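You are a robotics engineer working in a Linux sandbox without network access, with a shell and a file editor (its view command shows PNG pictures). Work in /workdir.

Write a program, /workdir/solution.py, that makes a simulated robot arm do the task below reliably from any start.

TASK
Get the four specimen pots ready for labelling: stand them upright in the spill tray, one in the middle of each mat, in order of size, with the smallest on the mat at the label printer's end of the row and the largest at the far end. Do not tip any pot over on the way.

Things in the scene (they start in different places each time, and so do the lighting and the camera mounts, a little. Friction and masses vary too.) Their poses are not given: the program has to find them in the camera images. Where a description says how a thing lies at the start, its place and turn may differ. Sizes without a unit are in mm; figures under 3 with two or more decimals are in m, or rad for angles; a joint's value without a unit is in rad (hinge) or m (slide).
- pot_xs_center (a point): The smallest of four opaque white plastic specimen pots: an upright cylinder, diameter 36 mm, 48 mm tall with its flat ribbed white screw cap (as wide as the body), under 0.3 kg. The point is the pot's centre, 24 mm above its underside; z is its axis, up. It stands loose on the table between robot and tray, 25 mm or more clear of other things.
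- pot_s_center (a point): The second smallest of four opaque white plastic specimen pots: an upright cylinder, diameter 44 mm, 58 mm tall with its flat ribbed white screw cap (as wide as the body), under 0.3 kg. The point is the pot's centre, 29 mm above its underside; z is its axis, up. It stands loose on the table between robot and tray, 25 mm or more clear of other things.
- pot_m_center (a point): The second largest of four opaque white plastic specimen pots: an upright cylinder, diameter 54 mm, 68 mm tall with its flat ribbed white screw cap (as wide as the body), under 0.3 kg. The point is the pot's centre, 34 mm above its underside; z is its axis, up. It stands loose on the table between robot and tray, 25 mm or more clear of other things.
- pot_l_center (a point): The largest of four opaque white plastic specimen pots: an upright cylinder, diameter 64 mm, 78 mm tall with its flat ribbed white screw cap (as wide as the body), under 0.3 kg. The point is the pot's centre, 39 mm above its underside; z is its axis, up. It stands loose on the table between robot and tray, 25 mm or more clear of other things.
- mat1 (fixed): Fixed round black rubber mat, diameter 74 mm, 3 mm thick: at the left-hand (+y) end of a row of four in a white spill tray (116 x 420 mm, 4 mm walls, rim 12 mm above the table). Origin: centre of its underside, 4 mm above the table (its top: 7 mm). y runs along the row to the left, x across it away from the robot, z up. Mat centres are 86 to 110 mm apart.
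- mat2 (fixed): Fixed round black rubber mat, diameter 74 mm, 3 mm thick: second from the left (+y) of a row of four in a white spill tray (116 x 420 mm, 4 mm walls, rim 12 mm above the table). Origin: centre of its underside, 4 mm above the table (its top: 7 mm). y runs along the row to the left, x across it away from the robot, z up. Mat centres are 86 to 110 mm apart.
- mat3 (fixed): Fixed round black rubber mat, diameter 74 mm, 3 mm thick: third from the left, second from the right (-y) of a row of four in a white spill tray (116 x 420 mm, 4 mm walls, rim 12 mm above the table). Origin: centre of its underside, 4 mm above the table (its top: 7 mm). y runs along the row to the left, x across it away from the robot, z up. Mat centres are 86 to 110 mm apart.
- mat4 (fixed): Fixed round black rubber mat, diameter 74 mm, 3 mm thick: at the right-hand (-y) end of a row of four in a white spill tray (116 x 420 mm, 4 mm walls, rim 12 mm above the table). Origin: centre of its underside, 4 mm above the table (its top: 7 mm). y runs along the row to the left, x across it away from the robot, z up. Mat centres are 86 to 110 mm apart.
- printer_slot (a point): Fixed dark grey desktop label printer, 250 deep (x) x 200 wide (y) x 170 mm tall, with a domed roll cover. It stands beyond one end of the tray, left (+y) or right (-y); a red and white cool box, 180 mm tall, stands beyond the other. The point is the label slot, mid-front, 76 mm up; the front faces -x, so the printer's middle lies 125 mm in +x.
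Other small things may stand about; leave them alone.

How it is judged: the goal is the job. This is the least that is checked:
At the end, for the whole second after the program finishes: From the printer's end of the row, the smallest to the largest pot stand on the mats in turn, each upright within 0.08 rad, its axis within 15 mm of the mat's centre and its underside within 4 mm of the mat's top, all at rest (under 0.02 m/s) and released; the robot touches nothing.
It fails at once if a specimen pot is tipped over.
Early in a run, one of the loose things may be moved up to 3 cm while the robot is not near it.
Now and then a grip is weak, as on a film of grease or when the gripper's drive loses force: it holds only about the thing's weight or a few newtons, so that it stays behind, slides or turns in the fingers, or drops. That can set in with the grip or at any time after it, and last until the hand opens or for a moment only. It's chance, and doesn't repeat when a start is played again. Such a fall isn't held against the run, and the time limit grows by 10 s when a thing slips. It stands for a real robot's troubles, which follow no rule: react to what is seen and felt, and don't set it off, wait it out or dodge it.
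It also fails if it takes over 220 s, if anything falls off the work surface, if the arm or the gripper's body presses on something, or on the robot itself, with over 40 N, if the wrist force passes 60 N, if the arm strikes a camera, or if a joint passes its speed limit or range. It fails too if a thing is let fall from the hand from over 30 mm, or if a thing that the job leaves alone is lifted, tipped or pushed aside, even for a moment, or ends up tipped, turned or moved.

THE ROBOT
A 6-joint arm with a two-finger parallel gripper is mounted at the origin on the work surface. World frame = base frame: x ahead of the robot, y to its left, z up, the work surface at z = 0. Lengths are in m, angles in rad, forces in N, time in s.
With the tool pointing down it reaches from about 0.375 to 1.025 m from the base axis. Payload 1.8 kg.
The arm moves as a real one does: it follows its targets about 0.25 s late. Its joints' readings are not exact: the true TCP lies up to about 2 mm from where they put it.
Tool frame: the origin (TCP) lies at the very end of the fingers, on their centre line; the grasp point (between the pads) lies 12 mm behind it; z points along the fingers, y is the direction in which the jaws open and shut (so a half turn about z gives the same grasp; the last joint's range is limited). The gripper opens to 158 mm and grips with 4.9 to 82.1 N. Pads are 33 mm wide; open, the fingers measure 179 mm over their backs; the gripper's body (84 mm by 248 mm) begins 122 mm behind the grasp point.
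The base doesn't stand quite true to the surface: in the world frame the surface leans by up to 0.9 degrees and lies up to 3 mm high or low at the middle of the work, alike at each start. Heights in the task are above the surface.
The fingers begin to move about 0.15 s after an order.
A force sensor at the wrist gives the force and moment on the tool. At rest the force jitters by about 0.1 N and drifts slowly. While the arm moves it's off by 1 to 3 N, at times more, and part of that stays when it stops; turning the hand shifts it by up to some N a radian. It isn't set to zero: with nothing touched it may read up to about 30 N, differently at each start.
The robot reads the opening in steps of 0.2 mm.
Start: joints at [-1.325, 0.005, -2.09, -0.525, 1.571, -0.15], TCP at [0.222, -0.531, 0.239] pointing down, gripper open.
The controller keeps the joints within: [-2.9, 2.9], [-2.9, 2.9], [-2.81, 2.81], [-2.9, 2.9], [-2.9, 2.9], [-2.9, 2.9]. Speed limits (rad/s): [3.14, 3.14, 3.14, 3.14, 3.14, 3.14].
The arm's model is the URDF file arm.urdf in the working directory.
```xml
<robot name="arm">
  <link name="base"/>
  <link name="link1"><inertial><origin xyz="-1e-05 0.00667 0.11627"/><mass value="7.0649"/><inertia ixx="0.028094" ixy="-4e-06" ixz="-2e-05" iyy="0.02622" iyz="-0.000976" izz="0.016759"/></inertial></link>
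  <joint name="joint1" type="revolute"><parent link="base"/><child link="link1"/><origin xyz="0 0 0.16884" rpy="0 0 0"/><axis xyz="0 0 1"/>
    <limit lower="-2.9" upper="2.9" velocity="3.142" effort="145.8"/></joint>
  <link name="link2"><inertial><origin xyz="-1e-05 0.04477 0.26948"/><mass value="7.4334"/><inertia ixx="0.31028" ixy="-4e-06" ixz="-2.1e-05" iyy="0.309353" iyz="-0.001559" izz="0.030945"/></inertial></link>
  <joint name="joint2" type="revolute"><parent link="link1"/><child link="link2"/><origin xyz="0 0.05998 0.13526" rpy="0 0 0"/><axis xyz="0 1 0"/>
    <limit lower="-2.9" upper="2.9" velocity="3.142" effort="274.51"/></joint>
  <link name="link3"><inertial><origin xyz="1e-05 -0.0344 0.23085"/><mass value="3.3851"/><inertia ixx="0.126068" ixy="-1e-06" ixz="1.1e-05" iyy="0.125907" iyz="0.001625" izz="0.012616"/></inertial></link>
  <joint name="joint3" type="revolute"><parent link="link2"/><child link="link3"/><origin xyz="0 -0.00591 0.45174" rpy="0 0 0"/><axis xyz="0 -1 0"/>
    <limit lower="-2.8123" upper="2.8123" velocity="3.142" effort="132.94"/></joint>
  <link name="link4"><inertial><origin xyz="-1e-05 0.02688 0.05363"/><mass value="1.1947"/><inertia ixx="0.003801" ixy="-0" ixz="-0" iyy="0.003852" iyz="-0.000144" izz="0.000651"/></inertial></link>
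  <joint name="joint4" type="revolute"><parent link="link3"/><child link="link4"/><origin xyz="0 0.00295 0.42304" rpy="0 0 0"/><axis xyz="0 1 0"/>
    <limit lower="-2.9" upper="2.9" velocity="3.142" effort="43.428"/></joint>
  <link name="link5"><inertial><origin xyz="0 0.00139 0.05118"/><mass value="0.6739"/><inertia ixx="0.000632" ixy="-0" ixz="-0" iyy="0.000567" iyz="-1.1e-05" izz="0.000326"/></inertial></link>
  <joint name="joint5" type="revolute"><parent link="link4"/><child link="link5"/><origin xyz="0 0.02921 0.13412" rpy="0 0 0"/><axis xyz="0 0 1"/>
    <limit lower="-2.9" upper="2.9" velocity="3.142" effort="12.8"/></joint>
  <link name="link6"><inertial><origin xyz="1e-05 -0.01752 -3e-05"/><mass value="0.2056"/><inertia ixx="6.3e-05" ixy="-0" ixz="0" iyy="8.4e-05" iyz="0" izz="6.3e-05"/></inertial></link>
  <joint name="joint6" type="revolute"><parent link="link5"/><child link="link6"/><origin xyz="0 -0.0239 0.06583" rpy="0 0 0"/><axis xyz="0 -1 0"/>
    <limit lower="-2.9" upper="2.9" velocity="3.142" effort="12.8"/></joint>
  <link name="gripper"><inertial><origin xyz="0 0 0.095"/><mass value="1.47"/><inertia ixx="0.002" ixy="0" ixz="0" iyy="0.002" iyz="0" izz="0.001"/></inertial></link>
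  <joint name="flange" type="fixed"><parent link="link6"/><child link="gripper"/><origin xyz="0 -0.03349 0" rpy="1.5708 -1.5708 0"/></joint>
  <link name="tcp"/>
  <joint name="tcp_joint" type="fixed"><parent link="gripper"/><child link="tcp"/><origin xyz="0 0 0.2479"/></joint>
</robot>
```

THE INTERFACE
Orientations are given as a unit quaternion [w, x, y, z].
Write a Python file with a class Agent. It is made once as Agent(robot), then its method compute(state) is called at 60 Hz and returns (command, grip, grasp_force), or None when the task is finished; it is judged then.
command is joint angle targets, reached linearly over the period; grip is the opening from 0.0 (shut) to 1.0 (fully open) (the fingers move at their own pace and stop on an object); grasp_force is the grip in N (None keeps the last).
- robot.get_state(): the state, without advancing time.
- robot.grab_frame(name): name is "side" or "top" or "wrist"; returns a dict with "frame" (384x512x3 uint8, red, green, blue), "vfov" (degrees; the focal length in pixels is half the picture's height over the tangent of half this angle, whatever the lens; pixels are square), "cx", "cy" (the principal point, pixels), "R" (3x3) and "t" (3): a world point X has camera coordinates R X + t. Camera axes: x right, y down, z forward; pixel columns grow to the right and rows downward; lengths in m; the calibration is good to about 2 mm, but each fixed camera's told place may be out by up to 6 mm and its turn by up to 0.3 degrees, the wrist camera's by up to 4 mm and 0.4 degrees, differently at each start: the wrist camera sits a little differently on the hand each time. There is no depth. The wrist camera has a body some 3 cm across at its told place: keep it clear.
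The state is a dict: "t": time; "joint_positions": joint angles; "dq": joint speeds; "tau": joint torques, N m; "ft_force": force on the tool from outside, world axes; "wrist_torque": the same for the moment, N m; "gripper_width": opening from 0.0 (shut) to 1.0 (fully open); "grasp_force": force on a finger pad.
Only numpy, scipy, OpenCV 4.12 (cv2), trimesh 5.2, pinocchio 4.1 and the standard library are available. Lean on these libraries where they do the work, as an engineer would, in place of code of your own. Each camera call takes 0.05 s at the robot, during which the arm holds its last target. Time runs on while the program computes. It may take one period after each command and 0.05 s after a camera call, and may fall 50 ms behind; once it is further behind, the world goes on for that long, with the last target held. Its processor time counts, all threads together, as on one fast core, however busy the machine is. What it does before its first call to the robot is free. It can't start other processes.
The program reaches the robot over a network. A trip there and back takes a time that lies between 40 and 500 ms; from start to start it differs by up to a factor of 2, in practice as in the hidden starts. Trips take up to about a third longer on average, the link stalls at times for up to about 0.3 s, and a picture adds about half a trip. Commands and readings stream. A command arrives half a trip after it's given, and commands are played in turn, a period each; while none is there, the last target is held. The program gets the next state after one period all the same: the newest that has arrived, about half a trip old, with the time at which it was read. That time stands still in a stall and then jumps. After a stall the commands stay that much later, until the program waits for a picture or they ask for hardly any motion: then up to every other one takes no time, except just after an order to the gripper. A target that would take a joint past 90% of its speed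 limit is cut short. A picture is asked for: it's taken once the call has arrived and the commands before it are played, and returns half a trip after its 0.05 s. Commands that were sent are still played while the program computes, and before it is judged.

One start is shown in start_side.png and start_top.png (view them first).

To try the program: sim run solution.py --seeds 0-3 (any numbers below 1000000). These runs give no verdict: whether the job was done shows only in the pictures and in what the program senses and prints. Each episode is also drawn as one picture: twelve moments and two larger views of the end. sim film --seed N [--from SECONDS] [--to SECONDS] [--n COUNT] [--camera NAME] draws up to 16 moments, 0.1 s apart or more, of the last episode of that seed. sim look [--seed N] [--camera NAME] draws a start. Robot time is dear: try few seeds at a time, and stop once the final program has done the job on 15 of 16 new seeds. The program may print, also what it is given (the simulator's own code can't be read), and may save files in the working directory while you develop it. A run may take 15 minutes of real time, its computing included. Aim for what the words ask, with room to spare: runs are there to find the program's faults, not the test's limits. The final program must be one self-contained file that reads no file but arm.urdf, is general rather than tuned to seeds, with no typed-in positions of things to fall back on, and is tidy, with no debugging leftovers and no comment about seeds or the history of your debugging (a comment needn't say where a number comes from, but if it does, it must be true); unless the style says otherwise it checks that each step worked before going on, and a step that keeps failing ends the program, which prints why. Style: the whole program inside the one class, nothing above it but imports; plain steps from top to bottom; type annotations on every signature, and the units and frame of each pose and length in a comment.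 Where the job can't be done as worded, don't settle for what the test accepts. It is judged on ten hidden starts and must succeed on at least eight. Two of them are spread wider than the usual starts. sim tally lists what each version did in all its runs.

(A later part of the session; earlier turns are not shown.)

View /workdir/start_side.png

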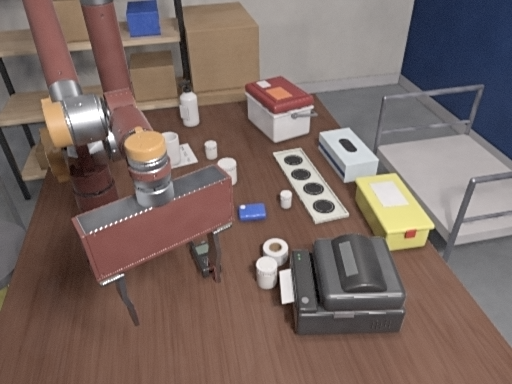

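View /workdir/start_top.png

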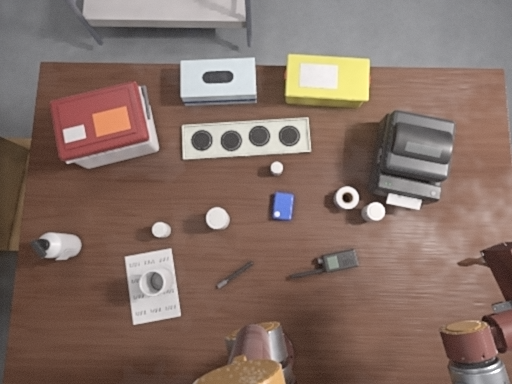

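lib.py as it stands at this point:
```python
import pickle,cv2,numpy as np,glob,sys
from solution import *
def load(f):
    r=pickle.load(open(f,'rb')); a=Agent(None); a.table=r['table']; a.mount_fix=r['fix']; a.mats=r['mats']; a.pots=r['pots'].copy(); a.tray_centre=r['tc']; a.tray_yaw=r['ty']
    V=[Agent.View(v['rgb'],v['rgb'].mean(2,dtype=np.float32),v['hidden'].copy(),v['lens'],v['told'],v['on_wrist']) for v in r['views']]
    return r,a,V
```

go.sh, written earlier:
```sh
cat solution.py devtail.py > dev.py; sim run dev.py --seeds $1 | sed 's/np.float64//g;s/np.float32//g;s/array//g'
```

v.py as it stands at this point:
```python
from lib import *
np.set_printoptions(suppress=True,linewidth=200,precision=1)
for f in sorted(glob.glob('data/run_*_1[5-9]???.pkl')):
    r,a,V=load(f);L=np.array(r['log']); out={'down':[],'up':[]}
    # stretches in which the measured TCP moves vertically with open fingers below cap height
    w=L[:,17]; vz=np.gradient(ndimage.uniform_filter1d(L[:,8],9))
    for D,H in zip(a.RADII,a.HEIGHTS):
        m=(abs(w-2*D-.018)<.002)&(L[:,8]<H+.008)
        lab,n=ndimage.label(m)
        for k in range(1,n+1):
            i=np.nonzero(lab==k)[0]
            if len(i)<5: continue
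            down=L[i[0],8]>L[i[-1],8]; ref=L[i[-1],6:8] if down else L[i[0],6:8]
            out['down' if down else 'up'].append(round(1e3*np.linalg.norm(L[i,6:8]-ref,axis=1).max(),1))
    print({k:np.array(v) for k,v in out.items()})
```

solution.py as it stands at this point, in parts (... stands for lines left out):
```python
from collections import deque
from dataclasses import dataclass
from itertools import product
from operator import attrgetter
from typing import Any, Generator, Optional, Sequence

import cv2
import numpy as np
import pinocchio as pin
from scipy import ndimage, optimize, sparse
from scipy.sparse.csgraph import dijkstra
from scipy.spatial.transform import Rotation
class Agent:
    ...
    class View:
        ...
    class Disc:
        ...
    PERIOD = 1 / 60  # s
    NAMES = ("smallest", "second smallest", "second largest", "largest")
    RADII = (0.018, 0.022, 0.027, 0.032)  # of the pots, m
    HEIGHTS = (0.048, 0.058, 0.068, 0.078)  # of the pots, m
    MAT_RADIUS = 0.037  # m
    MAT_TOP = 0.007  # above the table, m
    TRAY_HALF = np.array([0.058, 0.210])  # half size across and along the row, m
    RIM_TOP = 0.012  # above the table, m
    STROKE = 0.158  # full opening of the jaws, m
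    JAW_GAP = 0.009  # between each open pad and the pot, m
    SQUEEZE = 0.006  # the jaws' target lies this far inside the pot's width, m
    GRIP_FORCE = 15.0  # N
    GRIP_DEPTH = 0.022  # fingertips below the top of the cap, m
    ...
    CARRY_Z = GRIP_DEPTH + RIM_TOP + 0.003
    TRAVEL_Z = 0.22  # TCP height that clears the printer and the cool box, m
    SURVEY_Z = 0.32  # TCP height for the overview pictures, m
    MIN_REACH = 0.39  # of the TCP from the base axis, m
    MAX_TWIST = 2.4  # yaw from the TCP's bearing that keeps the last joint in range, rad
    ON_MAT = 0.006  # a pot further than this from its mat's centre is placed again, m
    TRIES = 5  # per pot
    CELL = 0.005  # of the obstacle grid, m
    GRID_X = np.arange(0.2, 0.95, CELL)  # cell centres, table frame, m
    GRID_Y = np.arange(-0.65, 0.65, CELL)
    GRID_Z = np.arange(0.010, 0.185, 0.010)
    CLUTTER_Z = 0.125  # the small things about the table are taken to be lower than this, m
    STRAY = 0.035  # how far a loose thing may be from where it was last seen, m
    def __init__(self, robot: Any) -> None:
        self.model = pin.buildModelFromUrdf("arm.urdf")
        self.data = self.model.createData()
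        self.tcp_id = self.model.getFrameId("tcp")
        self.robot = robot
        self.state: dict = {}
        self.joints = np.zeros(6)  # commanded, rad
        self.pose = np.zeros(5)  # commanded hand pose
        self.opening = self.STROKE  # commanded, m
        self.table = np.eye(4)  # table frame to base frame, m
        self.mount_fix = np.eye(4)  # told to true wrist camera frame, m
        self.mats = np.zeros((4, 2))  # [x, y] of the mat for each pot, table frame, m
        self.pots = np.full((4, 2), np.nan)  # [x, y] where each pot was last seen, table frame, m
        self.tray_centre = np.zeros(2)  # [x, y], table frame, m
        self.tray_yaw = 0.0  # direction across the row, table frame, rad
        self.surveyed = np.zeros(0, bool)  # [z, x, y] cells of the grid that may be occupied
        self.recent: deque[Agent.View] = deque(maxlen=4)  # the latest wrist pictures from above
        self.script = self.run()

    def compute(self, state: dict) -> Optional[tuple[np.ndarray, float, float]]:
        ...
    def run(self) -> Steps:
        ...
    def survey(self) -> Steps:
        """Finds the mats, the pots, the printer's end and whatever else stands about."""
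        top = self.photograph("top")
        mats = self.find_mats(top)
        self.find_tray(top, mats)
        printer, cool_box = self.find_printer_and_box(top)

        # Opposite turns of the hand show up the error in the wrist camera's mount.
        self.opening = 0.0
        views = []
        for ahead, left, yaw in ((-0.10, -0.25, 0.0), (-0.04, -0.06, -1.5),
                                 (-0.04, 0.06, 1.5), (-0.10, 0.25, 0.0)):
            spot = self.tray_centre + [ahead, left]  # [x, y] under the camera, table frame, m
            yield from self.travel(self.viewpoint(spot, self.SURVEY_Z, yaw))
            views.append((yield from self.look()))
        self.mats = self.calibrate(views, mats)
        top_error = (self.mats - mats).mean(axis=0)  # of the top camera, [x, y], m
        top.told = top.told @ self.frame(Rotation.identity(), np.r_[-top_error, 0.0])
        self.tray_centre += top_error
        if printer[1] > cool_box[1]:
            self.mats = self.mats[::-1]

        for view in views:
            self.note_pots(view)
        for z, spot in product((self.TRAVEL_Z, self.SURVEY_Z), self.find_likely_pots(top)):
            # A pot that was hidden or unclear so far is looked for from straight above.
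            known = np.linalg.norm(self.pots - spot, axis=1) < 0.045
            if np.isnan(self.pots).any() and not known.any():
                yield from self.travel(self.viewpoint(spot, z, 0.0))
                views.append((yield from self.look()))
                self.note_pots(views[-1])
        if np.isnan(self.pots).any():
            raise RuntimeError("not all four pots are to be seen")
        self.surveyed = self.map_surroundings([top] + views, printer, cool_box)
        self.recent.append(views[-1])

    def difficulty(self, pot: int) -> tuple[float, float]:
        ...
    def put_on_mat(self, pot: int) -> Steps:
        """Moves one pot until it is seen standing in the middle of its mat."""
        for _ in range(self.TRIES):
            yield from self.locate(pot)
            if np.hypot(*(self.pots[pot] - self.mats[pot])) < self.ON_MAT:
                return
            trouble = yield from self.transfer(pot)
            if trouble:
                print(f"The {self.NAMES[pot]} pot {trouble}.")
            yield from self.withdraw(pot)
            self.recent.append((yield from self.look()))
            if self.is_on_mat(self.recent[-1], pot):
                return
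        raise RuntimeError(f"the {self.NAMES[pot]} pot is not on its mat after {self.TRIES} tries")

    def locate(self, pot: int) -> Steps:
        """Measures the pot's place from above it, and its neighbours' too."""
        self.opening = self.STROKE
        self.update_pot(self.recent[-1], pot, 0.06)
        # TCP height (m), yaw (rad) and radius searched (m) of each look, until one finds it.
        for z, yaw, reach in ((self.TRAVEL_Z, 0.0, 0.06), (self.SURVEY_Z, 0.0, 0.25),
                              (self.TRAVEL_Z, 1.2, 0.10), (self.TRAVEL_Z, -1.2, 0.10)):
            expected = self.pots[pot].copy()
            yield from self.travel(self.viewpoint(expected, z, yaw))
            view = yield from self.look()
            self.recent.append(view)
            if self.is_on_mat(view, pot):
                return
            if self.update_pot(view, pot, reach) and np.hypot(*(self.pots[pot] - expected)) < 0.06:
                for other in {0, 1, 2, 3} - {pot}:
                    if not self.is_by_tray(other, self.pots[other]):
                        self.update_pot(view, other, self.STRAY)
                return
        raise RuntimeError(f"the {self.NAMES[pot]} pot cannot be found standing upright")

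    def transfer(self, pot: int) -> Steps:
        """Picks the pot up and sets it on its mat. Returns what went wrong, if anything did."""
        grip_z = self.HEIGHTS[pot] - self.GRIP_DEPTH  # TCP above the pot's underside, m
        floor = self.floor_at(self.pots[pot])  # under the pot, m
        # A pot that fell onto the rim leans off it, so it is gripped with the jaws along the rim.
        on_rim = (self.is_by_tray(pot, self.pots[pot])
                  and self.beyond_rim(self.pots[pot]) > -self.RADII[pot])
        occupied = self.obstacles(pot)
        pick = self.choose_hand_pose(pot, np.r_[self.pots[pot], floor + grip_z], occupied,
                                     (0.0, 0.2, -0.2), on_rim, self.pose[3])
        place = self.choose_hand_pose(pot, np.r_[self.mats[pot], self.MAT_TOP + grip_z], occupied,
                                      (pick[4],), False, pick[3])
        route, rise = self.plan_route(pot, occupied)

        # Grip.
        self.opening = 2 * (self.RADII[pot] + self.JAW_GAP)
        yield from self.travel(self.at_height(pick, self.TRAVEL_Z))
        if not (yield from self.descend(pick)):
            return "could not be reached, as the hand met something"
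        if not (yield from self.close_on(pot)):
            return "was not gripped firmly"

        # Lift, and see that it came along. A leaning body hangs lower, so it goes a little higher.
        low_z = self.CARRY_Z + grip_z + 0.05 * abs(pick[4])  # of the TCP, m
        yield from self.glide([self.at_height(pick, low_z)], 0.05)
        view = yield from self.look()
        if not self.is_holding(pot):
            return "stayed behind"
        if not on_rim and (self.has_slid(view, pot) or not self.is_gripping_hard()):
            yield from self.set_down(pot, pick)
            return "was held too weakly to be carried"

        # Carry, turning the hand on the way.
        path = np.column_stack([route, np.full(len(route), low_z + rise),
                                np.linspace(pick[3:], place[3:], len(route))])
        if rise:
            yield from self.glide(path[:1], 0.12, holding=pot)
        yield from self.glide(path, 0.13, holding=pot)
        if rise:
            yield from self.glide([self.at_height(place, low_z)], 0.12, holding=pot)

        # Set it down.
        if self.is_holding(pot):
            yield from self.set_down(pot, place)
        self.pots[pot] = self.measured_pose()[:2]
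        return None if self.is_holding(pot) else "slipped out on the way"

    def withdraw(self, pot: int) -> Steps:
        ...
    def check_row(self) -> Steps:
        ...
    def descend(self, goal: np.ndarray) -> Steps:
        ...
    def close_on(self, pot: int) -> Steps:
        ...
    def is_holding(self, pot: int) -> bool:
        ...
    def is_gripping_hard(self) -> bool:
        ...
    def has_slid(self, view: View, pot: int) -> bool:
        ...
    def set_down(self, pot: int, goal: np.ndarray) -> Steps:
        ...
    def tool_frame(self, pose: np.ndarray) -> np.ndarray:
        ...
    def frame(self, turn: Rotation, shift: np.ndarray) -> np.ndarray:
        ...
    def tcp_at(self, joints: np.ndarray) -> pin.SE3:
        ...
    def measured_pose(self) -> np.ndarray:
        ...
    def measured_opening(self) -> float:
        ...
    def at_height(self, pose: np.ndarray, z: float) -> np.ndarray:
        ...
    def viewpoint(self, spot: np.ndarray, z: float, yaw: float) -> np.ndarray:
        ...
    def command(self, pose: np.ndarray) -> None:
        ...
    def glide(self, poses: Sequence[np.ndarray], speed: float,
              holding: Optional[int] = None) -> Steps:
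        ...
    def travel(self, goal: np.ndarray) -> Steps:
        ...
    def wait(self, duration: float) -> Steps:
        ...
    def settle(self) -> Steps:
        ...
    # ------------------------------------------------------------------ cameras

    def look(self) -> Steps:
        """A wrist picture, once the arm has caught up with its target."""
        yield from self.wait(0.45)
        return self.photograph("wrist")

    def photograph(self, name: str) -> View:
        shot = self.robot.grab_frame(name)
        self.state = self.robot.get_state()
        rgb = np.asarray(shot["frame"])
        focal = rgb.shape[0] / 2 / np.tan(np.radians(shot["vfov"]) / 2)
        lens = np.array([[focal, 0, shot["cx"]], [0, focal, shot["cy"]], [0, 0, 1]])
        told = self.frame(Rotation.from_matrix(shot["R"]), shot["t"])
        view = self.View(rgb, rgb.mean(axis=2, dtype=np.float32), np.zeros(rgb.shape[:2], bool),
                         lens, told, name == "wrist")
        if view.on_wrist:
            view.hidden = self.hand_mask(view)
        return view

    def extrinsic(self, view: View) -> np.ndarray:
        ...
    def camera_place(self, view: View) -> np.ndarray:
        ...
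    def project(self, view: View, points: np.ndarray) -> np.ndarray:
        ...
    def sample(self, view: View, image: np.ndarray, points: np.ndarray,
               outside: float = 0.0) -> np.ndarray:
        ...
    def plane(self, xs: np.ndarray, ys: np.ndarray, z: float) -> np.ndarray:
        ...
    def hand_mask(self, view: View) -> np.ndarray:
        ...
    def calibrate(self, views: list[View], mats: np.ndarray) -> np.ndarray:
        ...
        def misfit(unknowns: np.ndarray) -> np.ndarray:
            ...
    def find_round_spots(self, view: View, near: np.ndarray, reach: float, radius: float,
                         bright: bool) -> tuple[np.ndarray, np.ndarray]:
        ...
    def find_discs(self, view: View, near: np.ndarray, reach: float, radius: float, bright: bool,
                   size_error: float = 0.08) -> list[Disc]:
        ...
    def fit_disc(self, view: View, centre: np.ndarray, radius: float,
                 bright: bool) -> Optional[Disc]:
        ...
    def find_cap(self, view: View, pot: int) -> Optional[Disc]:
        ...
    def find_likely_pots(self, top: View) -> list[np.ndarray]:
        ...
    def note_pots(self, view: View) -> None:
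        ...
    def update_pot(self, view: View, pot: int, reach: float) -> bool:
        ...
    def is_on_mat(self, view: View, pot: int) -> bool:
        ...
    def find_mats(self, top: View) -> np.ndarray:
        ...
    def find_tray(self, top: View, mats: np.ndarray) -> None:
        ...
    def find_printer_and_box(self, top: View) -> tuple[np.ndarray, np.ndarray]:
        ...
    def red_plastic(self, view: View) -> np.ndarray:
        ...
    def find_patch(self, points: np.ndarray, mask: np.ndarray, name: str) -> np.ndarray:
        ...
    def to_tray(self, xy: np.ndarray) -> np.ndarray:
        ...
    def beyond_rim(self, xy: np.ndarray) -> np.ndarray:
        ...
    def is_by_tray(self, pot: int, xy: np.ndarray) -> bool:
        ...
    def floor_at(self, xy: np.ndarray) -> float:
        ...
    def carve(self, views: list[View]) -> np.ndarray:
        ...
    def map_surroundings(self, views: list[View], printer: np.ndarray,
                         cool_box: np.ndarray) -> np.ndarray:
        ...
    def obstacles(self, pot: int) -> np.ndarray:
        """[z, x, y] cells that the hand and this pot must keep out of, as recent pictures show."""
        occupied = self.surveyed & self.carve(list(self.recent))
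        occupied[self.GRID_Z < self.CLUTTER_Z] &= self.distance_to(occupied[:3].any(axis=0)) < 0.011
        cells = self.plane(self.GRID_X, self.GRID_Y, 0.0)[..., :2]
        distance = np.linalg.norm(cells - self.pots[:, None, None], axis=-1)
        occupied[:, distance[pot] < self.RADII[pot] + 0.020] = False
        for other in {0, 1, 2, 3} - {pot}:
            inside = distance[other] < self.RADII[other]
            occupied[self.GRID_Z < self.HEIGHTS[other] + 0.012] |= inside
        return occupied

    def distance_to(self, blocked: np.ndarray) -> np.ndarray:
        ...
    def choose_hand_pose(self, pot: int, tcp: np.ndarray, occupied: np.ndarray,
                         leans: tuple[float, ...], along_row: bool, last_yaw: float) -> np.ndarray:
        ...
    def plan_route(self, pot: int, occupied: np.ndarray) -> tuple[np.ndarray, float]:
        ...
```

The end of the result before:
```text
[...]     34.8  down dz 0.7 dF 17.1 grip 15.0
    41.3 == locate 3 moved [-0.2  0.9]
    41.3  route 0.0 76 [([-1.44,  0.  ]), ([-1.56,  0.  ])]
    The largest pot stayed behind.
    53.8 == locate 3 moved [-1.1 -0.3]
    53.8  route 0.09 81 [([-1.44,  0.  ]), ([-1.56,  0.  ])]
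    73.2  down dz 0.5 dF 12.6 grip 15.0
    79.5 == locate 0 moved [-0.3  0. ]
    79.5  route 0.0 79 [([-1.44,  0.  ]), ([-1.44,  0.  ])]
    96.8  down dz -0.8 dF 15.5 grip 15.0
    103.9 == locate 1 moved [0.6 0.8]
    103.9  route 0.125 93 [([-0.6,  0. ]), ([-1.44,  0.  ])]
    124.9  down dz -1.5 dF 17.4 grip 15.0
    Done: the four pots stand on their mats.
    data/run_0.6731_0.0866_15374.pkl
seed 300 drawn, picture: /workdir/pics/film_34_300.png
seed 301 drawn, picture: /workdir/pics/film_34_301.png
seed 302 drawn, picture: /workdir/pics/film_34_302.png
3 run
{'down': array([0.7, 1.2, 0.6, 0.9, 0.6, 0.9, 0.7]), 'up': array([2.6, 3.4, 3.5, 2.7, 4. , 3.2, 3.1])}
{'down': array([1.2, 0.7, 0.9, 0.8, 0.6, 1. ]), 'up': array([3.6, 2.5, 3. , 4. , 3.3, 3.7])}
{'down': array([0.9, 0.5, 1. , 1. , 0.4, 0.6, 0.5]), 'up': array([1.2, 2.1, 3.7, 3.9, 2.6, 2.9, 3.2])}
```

```bash
cd /workdir; python3 - <<'E'
s=open('solution.py').read()
def rep(a,b,n=1):
    global s
    assert s.count(a)==n,a
    s=s.replace(a,b)
rep("from collections import deque\n","")
rep("        self.recent: deque[Agent.View] = deque(maxlen=4)  # the latest wrist pictures from above\n","")
rep("        self.recent.append(views[-1])\n","        self.surveyed &= self.carve(views[-1:])\n")
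rep('''            self.recent.append((yield from self.look()))
            if self.is_on_mat(self.recent[-1], pot):
                return
''','''            view = yield from self.look_and_map()
            if self.is_on_mat(view, pot):
                return
            self.update_pot(view, pot, 0.06)
''')
rep("        self.update_pot(self.recent[-1], pot, 0.06)\n","")
rep('''            view = yield from self.look()
            self.recent.append(view)
''','''            view = yield from self.look_and_map()
''')
rep('''        view = yield from self.look()
        self.recent.append(view)
''','''        view = yield from self.look_and_map()
''')
rep('''    def photograph(''','''    def look_and_map(self) -> Steps:
        """A wrist picture from above, whose bare table is also struck off the obstacle grid."""
        view = yield from self.look()
        self.surveyed &= self.carve([view])
        return view

    def photograph(''')
rep("self.surveyed & self.carve(list(self.recent))","self.surveyed.copy()")
rep("must keep out of, as recent pictures show.","must keep out of.")
open('solution.py','w').write(s)
E
grep -n recent solution.py; cat > v.py <<'E'
from lib import *
out=[]
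for f in sorted(glob.glob('data/run_*'))[::2]:
    r,a,V=load(f); top=V[0]
    if np.isnan(a.pots).any(): continue
    m=a.find_mats(top); e=a.mats.mean(0)-m.mean(0); top.told=top.told@a.frame(Rotation.identity(),np.r_[-e,0])
    p,b=a.find_printer_and_box(top); a.surveyed=a.map_surroundings(V[:5],p,b)
    a.surveyed&=a.carve([v for v,d in zip(V[4:],r['views'][4:]) if d['pose'][2]>.2])
    H=(a.obstacles(0)*a.GRID_Z[:,None,None]).max(0)
    xs=np.arange(.2,.95,.0025)-.00125; ys=np.arange(-.65,.65,.0025)-.00125
    im=np.dstack([a.sample(top,top.rgb[...,i],a.plane(xs,ys,.03)) for i in (2,1,0)]).astype(np.uint8)
    for th,c in ((0,(0,255,0)),(.13,(255,0,255))):
        cv2.drawContours(im,cv2.findContours(cv2.resize((H>th).astype(np.uint8),None,fx=2,fy=2,interpolation=0),cv2.RETR_LIST,1)[0],-1,c)
    out.append(im[::-1,::-1])
cv2.imwrite('m.png',np.vstack([np.hstack(out[i:i+3]) for i in (0,3,6)]))
E
python3 v.py
```

View /workdir/m.png

```text
Traceback (most recent call last):
  File "/workdir/v.py", line 15, in <module>
    cv2.imwrite('m.png',np.vstack([np.hstack(out[i:i+3]) for i in (0,3,6)]))
                        ~~~~~~~~~^^^^^^^^^^^^^^^^^^^^^^^^^^^^^^^^^^^^^^^^^^
ValueError: all the input array dimensions except for the concatenation axis must match exactly, but along dimension 1, the array at index 0 has size 1560 and the array at index 2 has size 1040
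```

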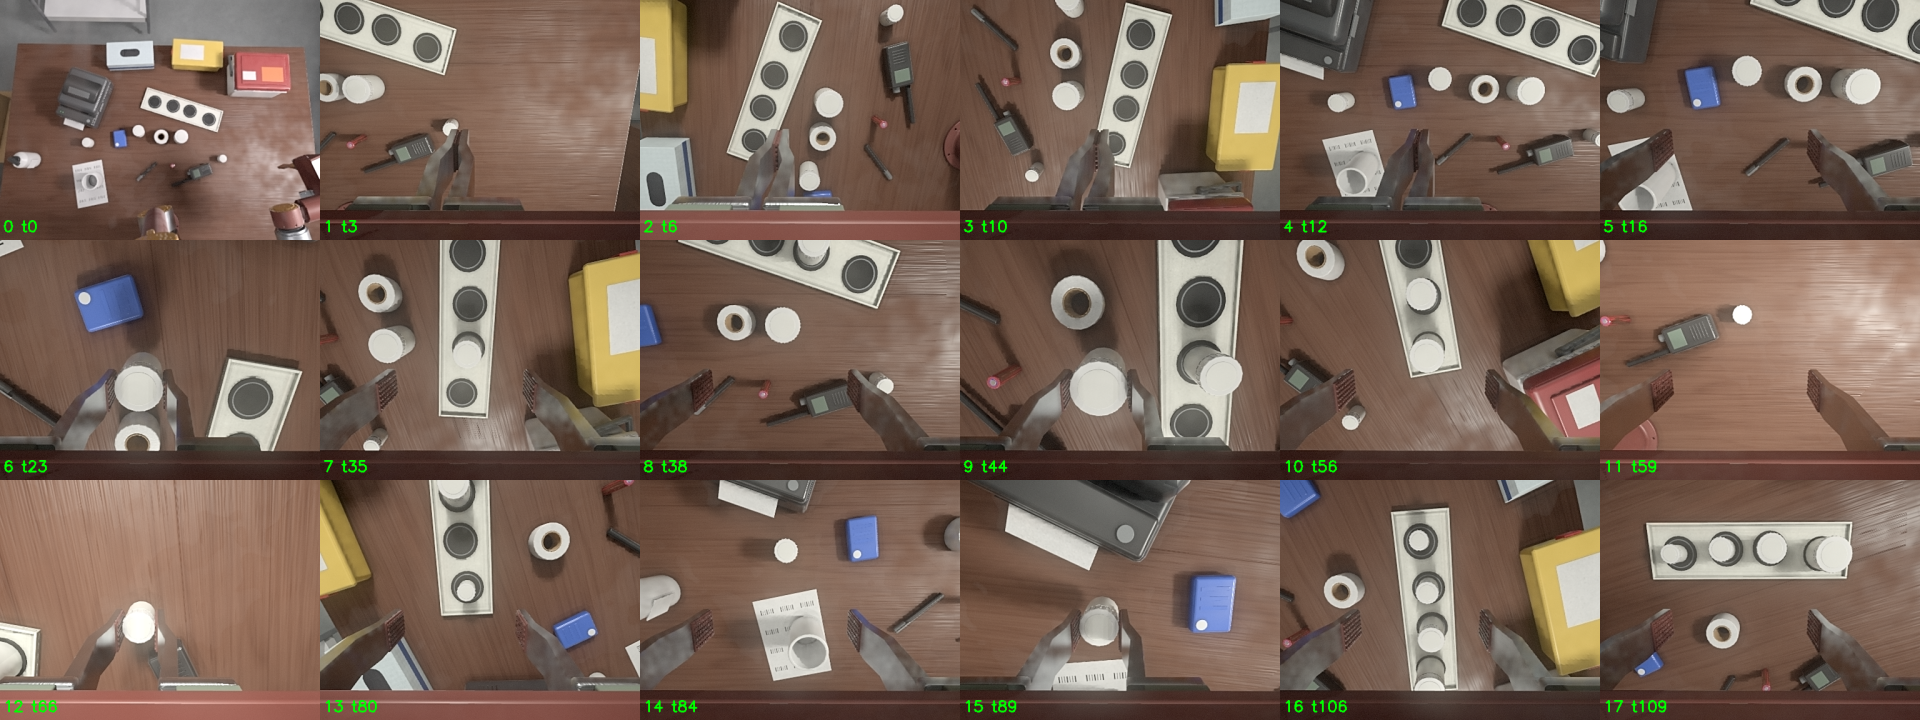

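```bash
cd /workdir; sed -i "s/\[::2\]:/[1:]:/; s/for i in (0,3,6)/for i in (0,3,6,9)/" v.py; python3 v.py
```

View /workdir/m.png

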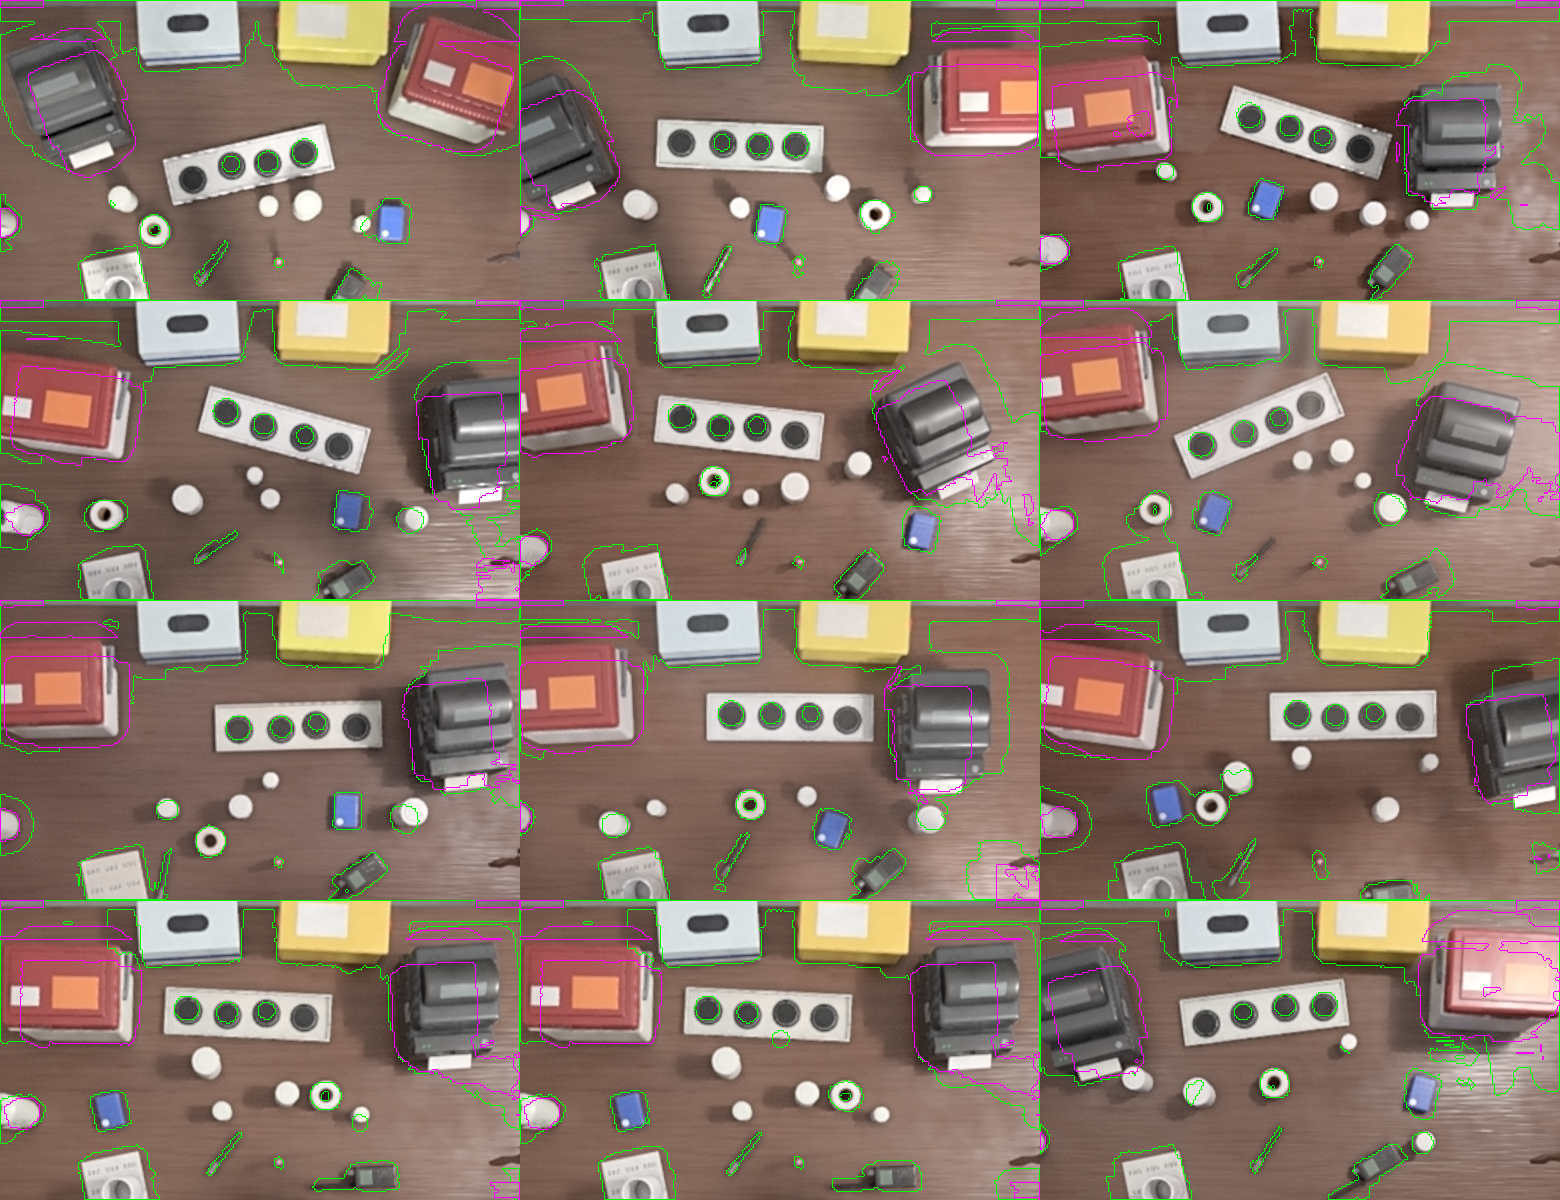

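```bash
cd /workdir; awk 'length>100{print FILENAME": "FNR}' solution.py; sim run solution.py --seeds 1000-1007 | sed 's/(forces.*limit)//'
```

```text
seed 1000: ran (123.13 s, 3.52 s of it while the program computed)
  peaks : {'wrist_N': 16.65, 'joint_speed': 0.65}
  printed:
    Done: the four pots stand on their mats.
seed 1001: ran (110.22 s, 3.45 s of it while the program computed)
  peaks : {'wrist_N': 23.0, 'joint_speed': 0.63}
  printed:
    Done: the four pots stand on their mats.
seed 1002: ran (110.53 s, 3.28 s of it while the program computed)
  peaks : {'wrist_N': 25.22, 'joint_speed': 0.66}
  printed:
    Done: the four pots stand on their mats.
seed 1003: ran (115.79 s, 3.48 s of it while the program computed)
  peaks : {'wrist_N': 19.55, 'joint_speed': 0.61}
  printed:
    Done: the four pots stand on their mats.
seed 1004: ran (110.07 s, 3.32 s of it while the program computed)
  peaks : {'wrist_N': 16.5, 'joint_speed': 0.61}
  printed:
    Done: the four pots stand on their mats.
seed 1005: ran (108.9 s, 3.27 s of it while the program computed)
  peaks : {'wrist_N': 19.01, 'joint_speed': 0.61}
  printed:
    Done: the four pots stand on their mats.
seed 1006: ran (111.94 s, 3.73 s of it while the program computed)
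  peaks : {'wrist_N': 14.39, 'joint_speed': 0.62}
  printed:
    Done: the four pots stand on their mats.
seed 1007: ran (115.0 s, 3.32 s of it while the program computed)
  peaks : {'wrist_N': 21.95, 'joint_speed': 0.63}
  printed:
    Done: the four pots stand on their mats.
seed 1000 drawn, picture: /workdir/pics/film_42_1000.png
seed 1001 drawn, picture: /workdir/pics/film_42_1001.png
seed 1002 drawn, picture: /workdir/pics/film_42_1002.png
seed 1003 drawn, picture: /workdir/pics/film_42_1003.png
seed 1004 drawn, picture: /workdir/pics/film_42_1004.png
seed 1005 drawn, picture: /workdir/pics/film_42_1005.png
seed 1006 drawn, picture: /workdir/pics/film_42_1006.png
seed 1007 drawn, picture: /workdir/pics/film_42_1007.png
8 run
```

```bash
cd /workdir; sim run solution.py --seeds 1008-1015 | sed 's/(forces.*limit)//' | grep -v drawn; cat > v.py <<'E'
import cv2,numpy as np,glob,subprocess,os
for n,seeds in (('m.png',range(1000,1008)),('m2.png',range(1008,1016))):
    t=[]
    for s in seeds:
        im=cv2.imread(glob.glob(f'pics/film_*_{s}.png')[0])[675:]
        p=subprocess.run(['sim','look','--seed',str(s),'--camera','top'],capture_output=True,text=True).stdout.split()[1]
        st=cv2.resize(cv2.imread(p),(600,450))
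        row=cv2.resize(np.hstack([st,im[:,600:],im[:,:600]]),(1000,250),interpolation=cv2.INTER_AREA); cv2.putText(row,str(s),(5,20),0,.6,(0,255,0),2); t.append(row)
    cv2.imwrite(n,np.vstack([np.hstack(t[i:i+2]) for i in (0,2,4,6)]))
E
python3 v.py
```

View /workdir/m.png

View /workdir/m2.png

```text
seed 1008: ran (140.87 s, 3.92 s of it while the program computed)
  peaks : {'wrist_N': 18.69, 'joint_speed': 0.6}
  printed:
    The largest pot stayed behind.
    Done: the four pots stand on their mats.
seed 1009: ran (126.32 s, 3.38 s of it while the program computed)
  peaks : {'wrist_N': 24.53, 'joint_speed': 0.63}
  printed:
    Done: the four pots stand on their mats.
seed 1010: ran (104.44 s, 3.27 s of it while the program computed)
  peaks : {'wrist_N': 15.63, 'joint_speed': 0.63}
  printed:
    Done: the four pots stand on their mats.
seed 1011: ran (122.64 s, 3.32 s of it while the program computed)
  peaks : {'wrist_N': 22.57, 'joint_speed': 0.63}
  printed:
    Done: the four pots stand on their mats.
seed 1012: ran (118.94 s, 3.77 s of it while the program computed)
  peaks : {'wrist_N': 19.23, 'joint_speed': 0.61}
  printed:
    Done: the four pots stand on their mats.
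seed 1013: ran (106.87 s, 3.31 s of it while the program computed)
  peaks : {'wrist_N': 12.75, 'joint_speed': 0.61}
  printed:
    Done: the four pots stand on their mats.
seed 1014: ran (112.47 s, 3.37 s of it while the program computed)
  peaks : {'wrist_N': 18.81, 'joint_speed': 0.6}
  printed:
    Done: the four pots stand on their mats.
seed 1015: ran (133.86 s, 3.99 s of it while the program computed)
  peaks : {'wrist_N': 20.56, 'joint_speed': 0.62}
  printed:
    The largest pot stayed behind.
    Done: the four pots stand on their mats.
8 run
```

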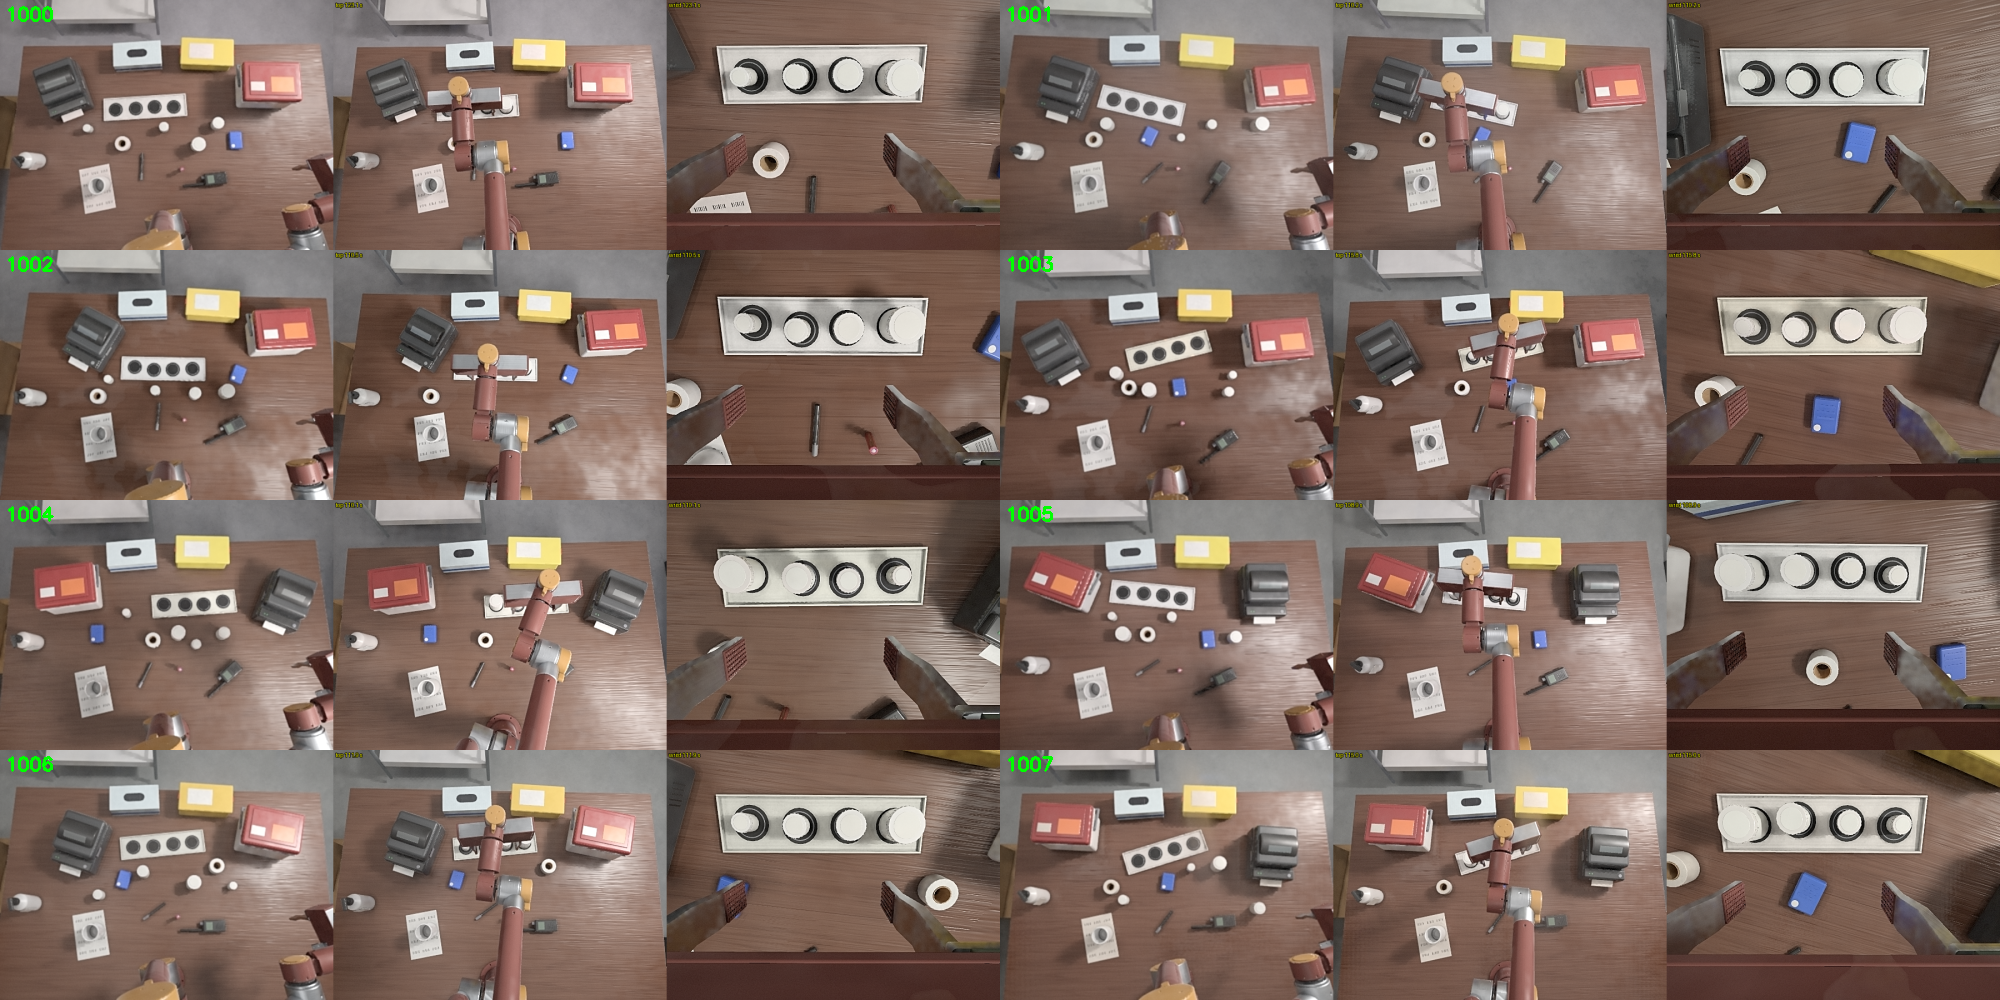

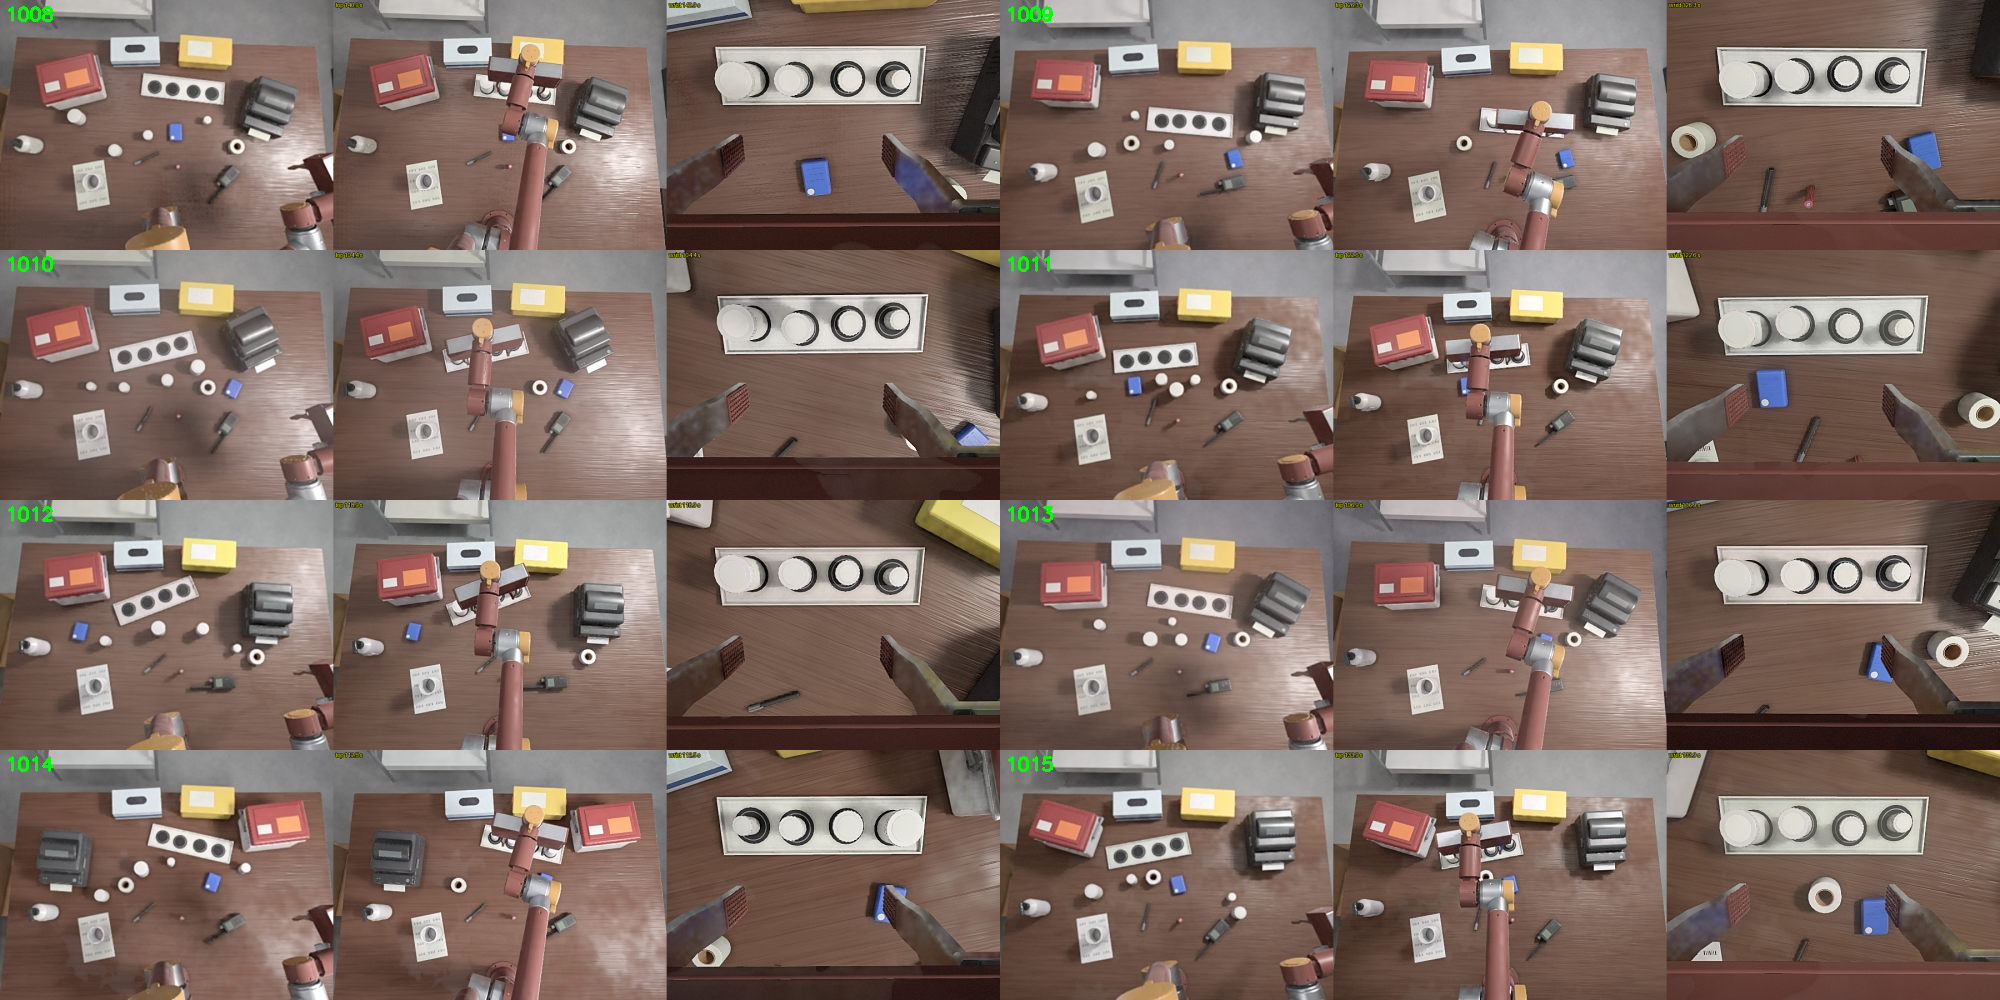

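```bash
cd /workdir; sim tally | tail -30; python3 - <<'E'
import ast
t=ast.parse(open('solution.py').read())
print([type(n).__name__ for n in t.body])
for n in ast.walk(t):
    if isinstance(n,ast.FunctionDef) and (n.returns is None or any(a.annotation is None for a in n.args.args[1:])): print('unannotated',n.name)
E
grep -niE "seed|debug|DBG|pickle|open\(" solution.py; rm -rf data tops dev.py devtail.py rim.py rimtail.py old.py off.py v.py lib.py show.py probe.py go.sh l.txt m*.png __pycache__; ls
```

```text
version 1, probe.py: 1 runs, on seeds 1; peak wrist force 2 N, highest fall 0 mm, largest shift of a thing to be left alone 0 mm
version 2, dev.py: 1 runs, on seeds 7; peak wrist force 36 N, highest fall 1 mm, largest shift of a thing to be left alone 0 mm
version 3, dev.py: 4 runs, on seeds 0-3; peak wrist force 28 N, highest fall 0 mm, largest shift of a thing to be left alone 0 mm
version 4, rim.py: 2 runs, on seeds 3-4; peak wrist force 18 N, highest fall 3 mm, largest shift of a thing to be left alone 0 mm
version 5, dev.py: 6 runs, on seeds 10-15; peak wrist force 28 N, highest fall 0 mm, largest shift of a thing to be left alone 0 mm
version 6, solution.py: 8 runs, on seeds 100-107; peak wrist force 28 N, highest fall 14 mm, largest shift of a thing to be left alone 0 mm
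version 7, dev.py: 1 runs, on seeds 106; peak wrist force 2 N, highest fall 0 mm, largest shift of a thing to be left alone 0 mm
version 8, dev.py: 8 runs, on seeds 100,106-107,212,218,248,257-258; peak wrist force 28 N, highest fall 8 mm, largest shift of a thing to be left alone 0 mm
version 9, dev.py: 3 runs, on seeds 300-302; peak wrist force 24 N, highest fall 0 mm, largest shift of a thing to be left alone 0 mm
version 10, solution.py as it stands: 16 runs, on seeds 1000-1015; peak wrist force 25 N, highest fall 0 mm, largest shift of a thing to be left alone 0 mm
['ImportFrom', 'ImportFrom', 'ImportFrom', 'ImportFrom', 'Import', 'Import', 'Import', 'ImportFrom', 'ImportFrom', 'ImportFrom', 'ClassDef']
arm.urdf
pics
solution.py
start_side.png
start_top.png
```

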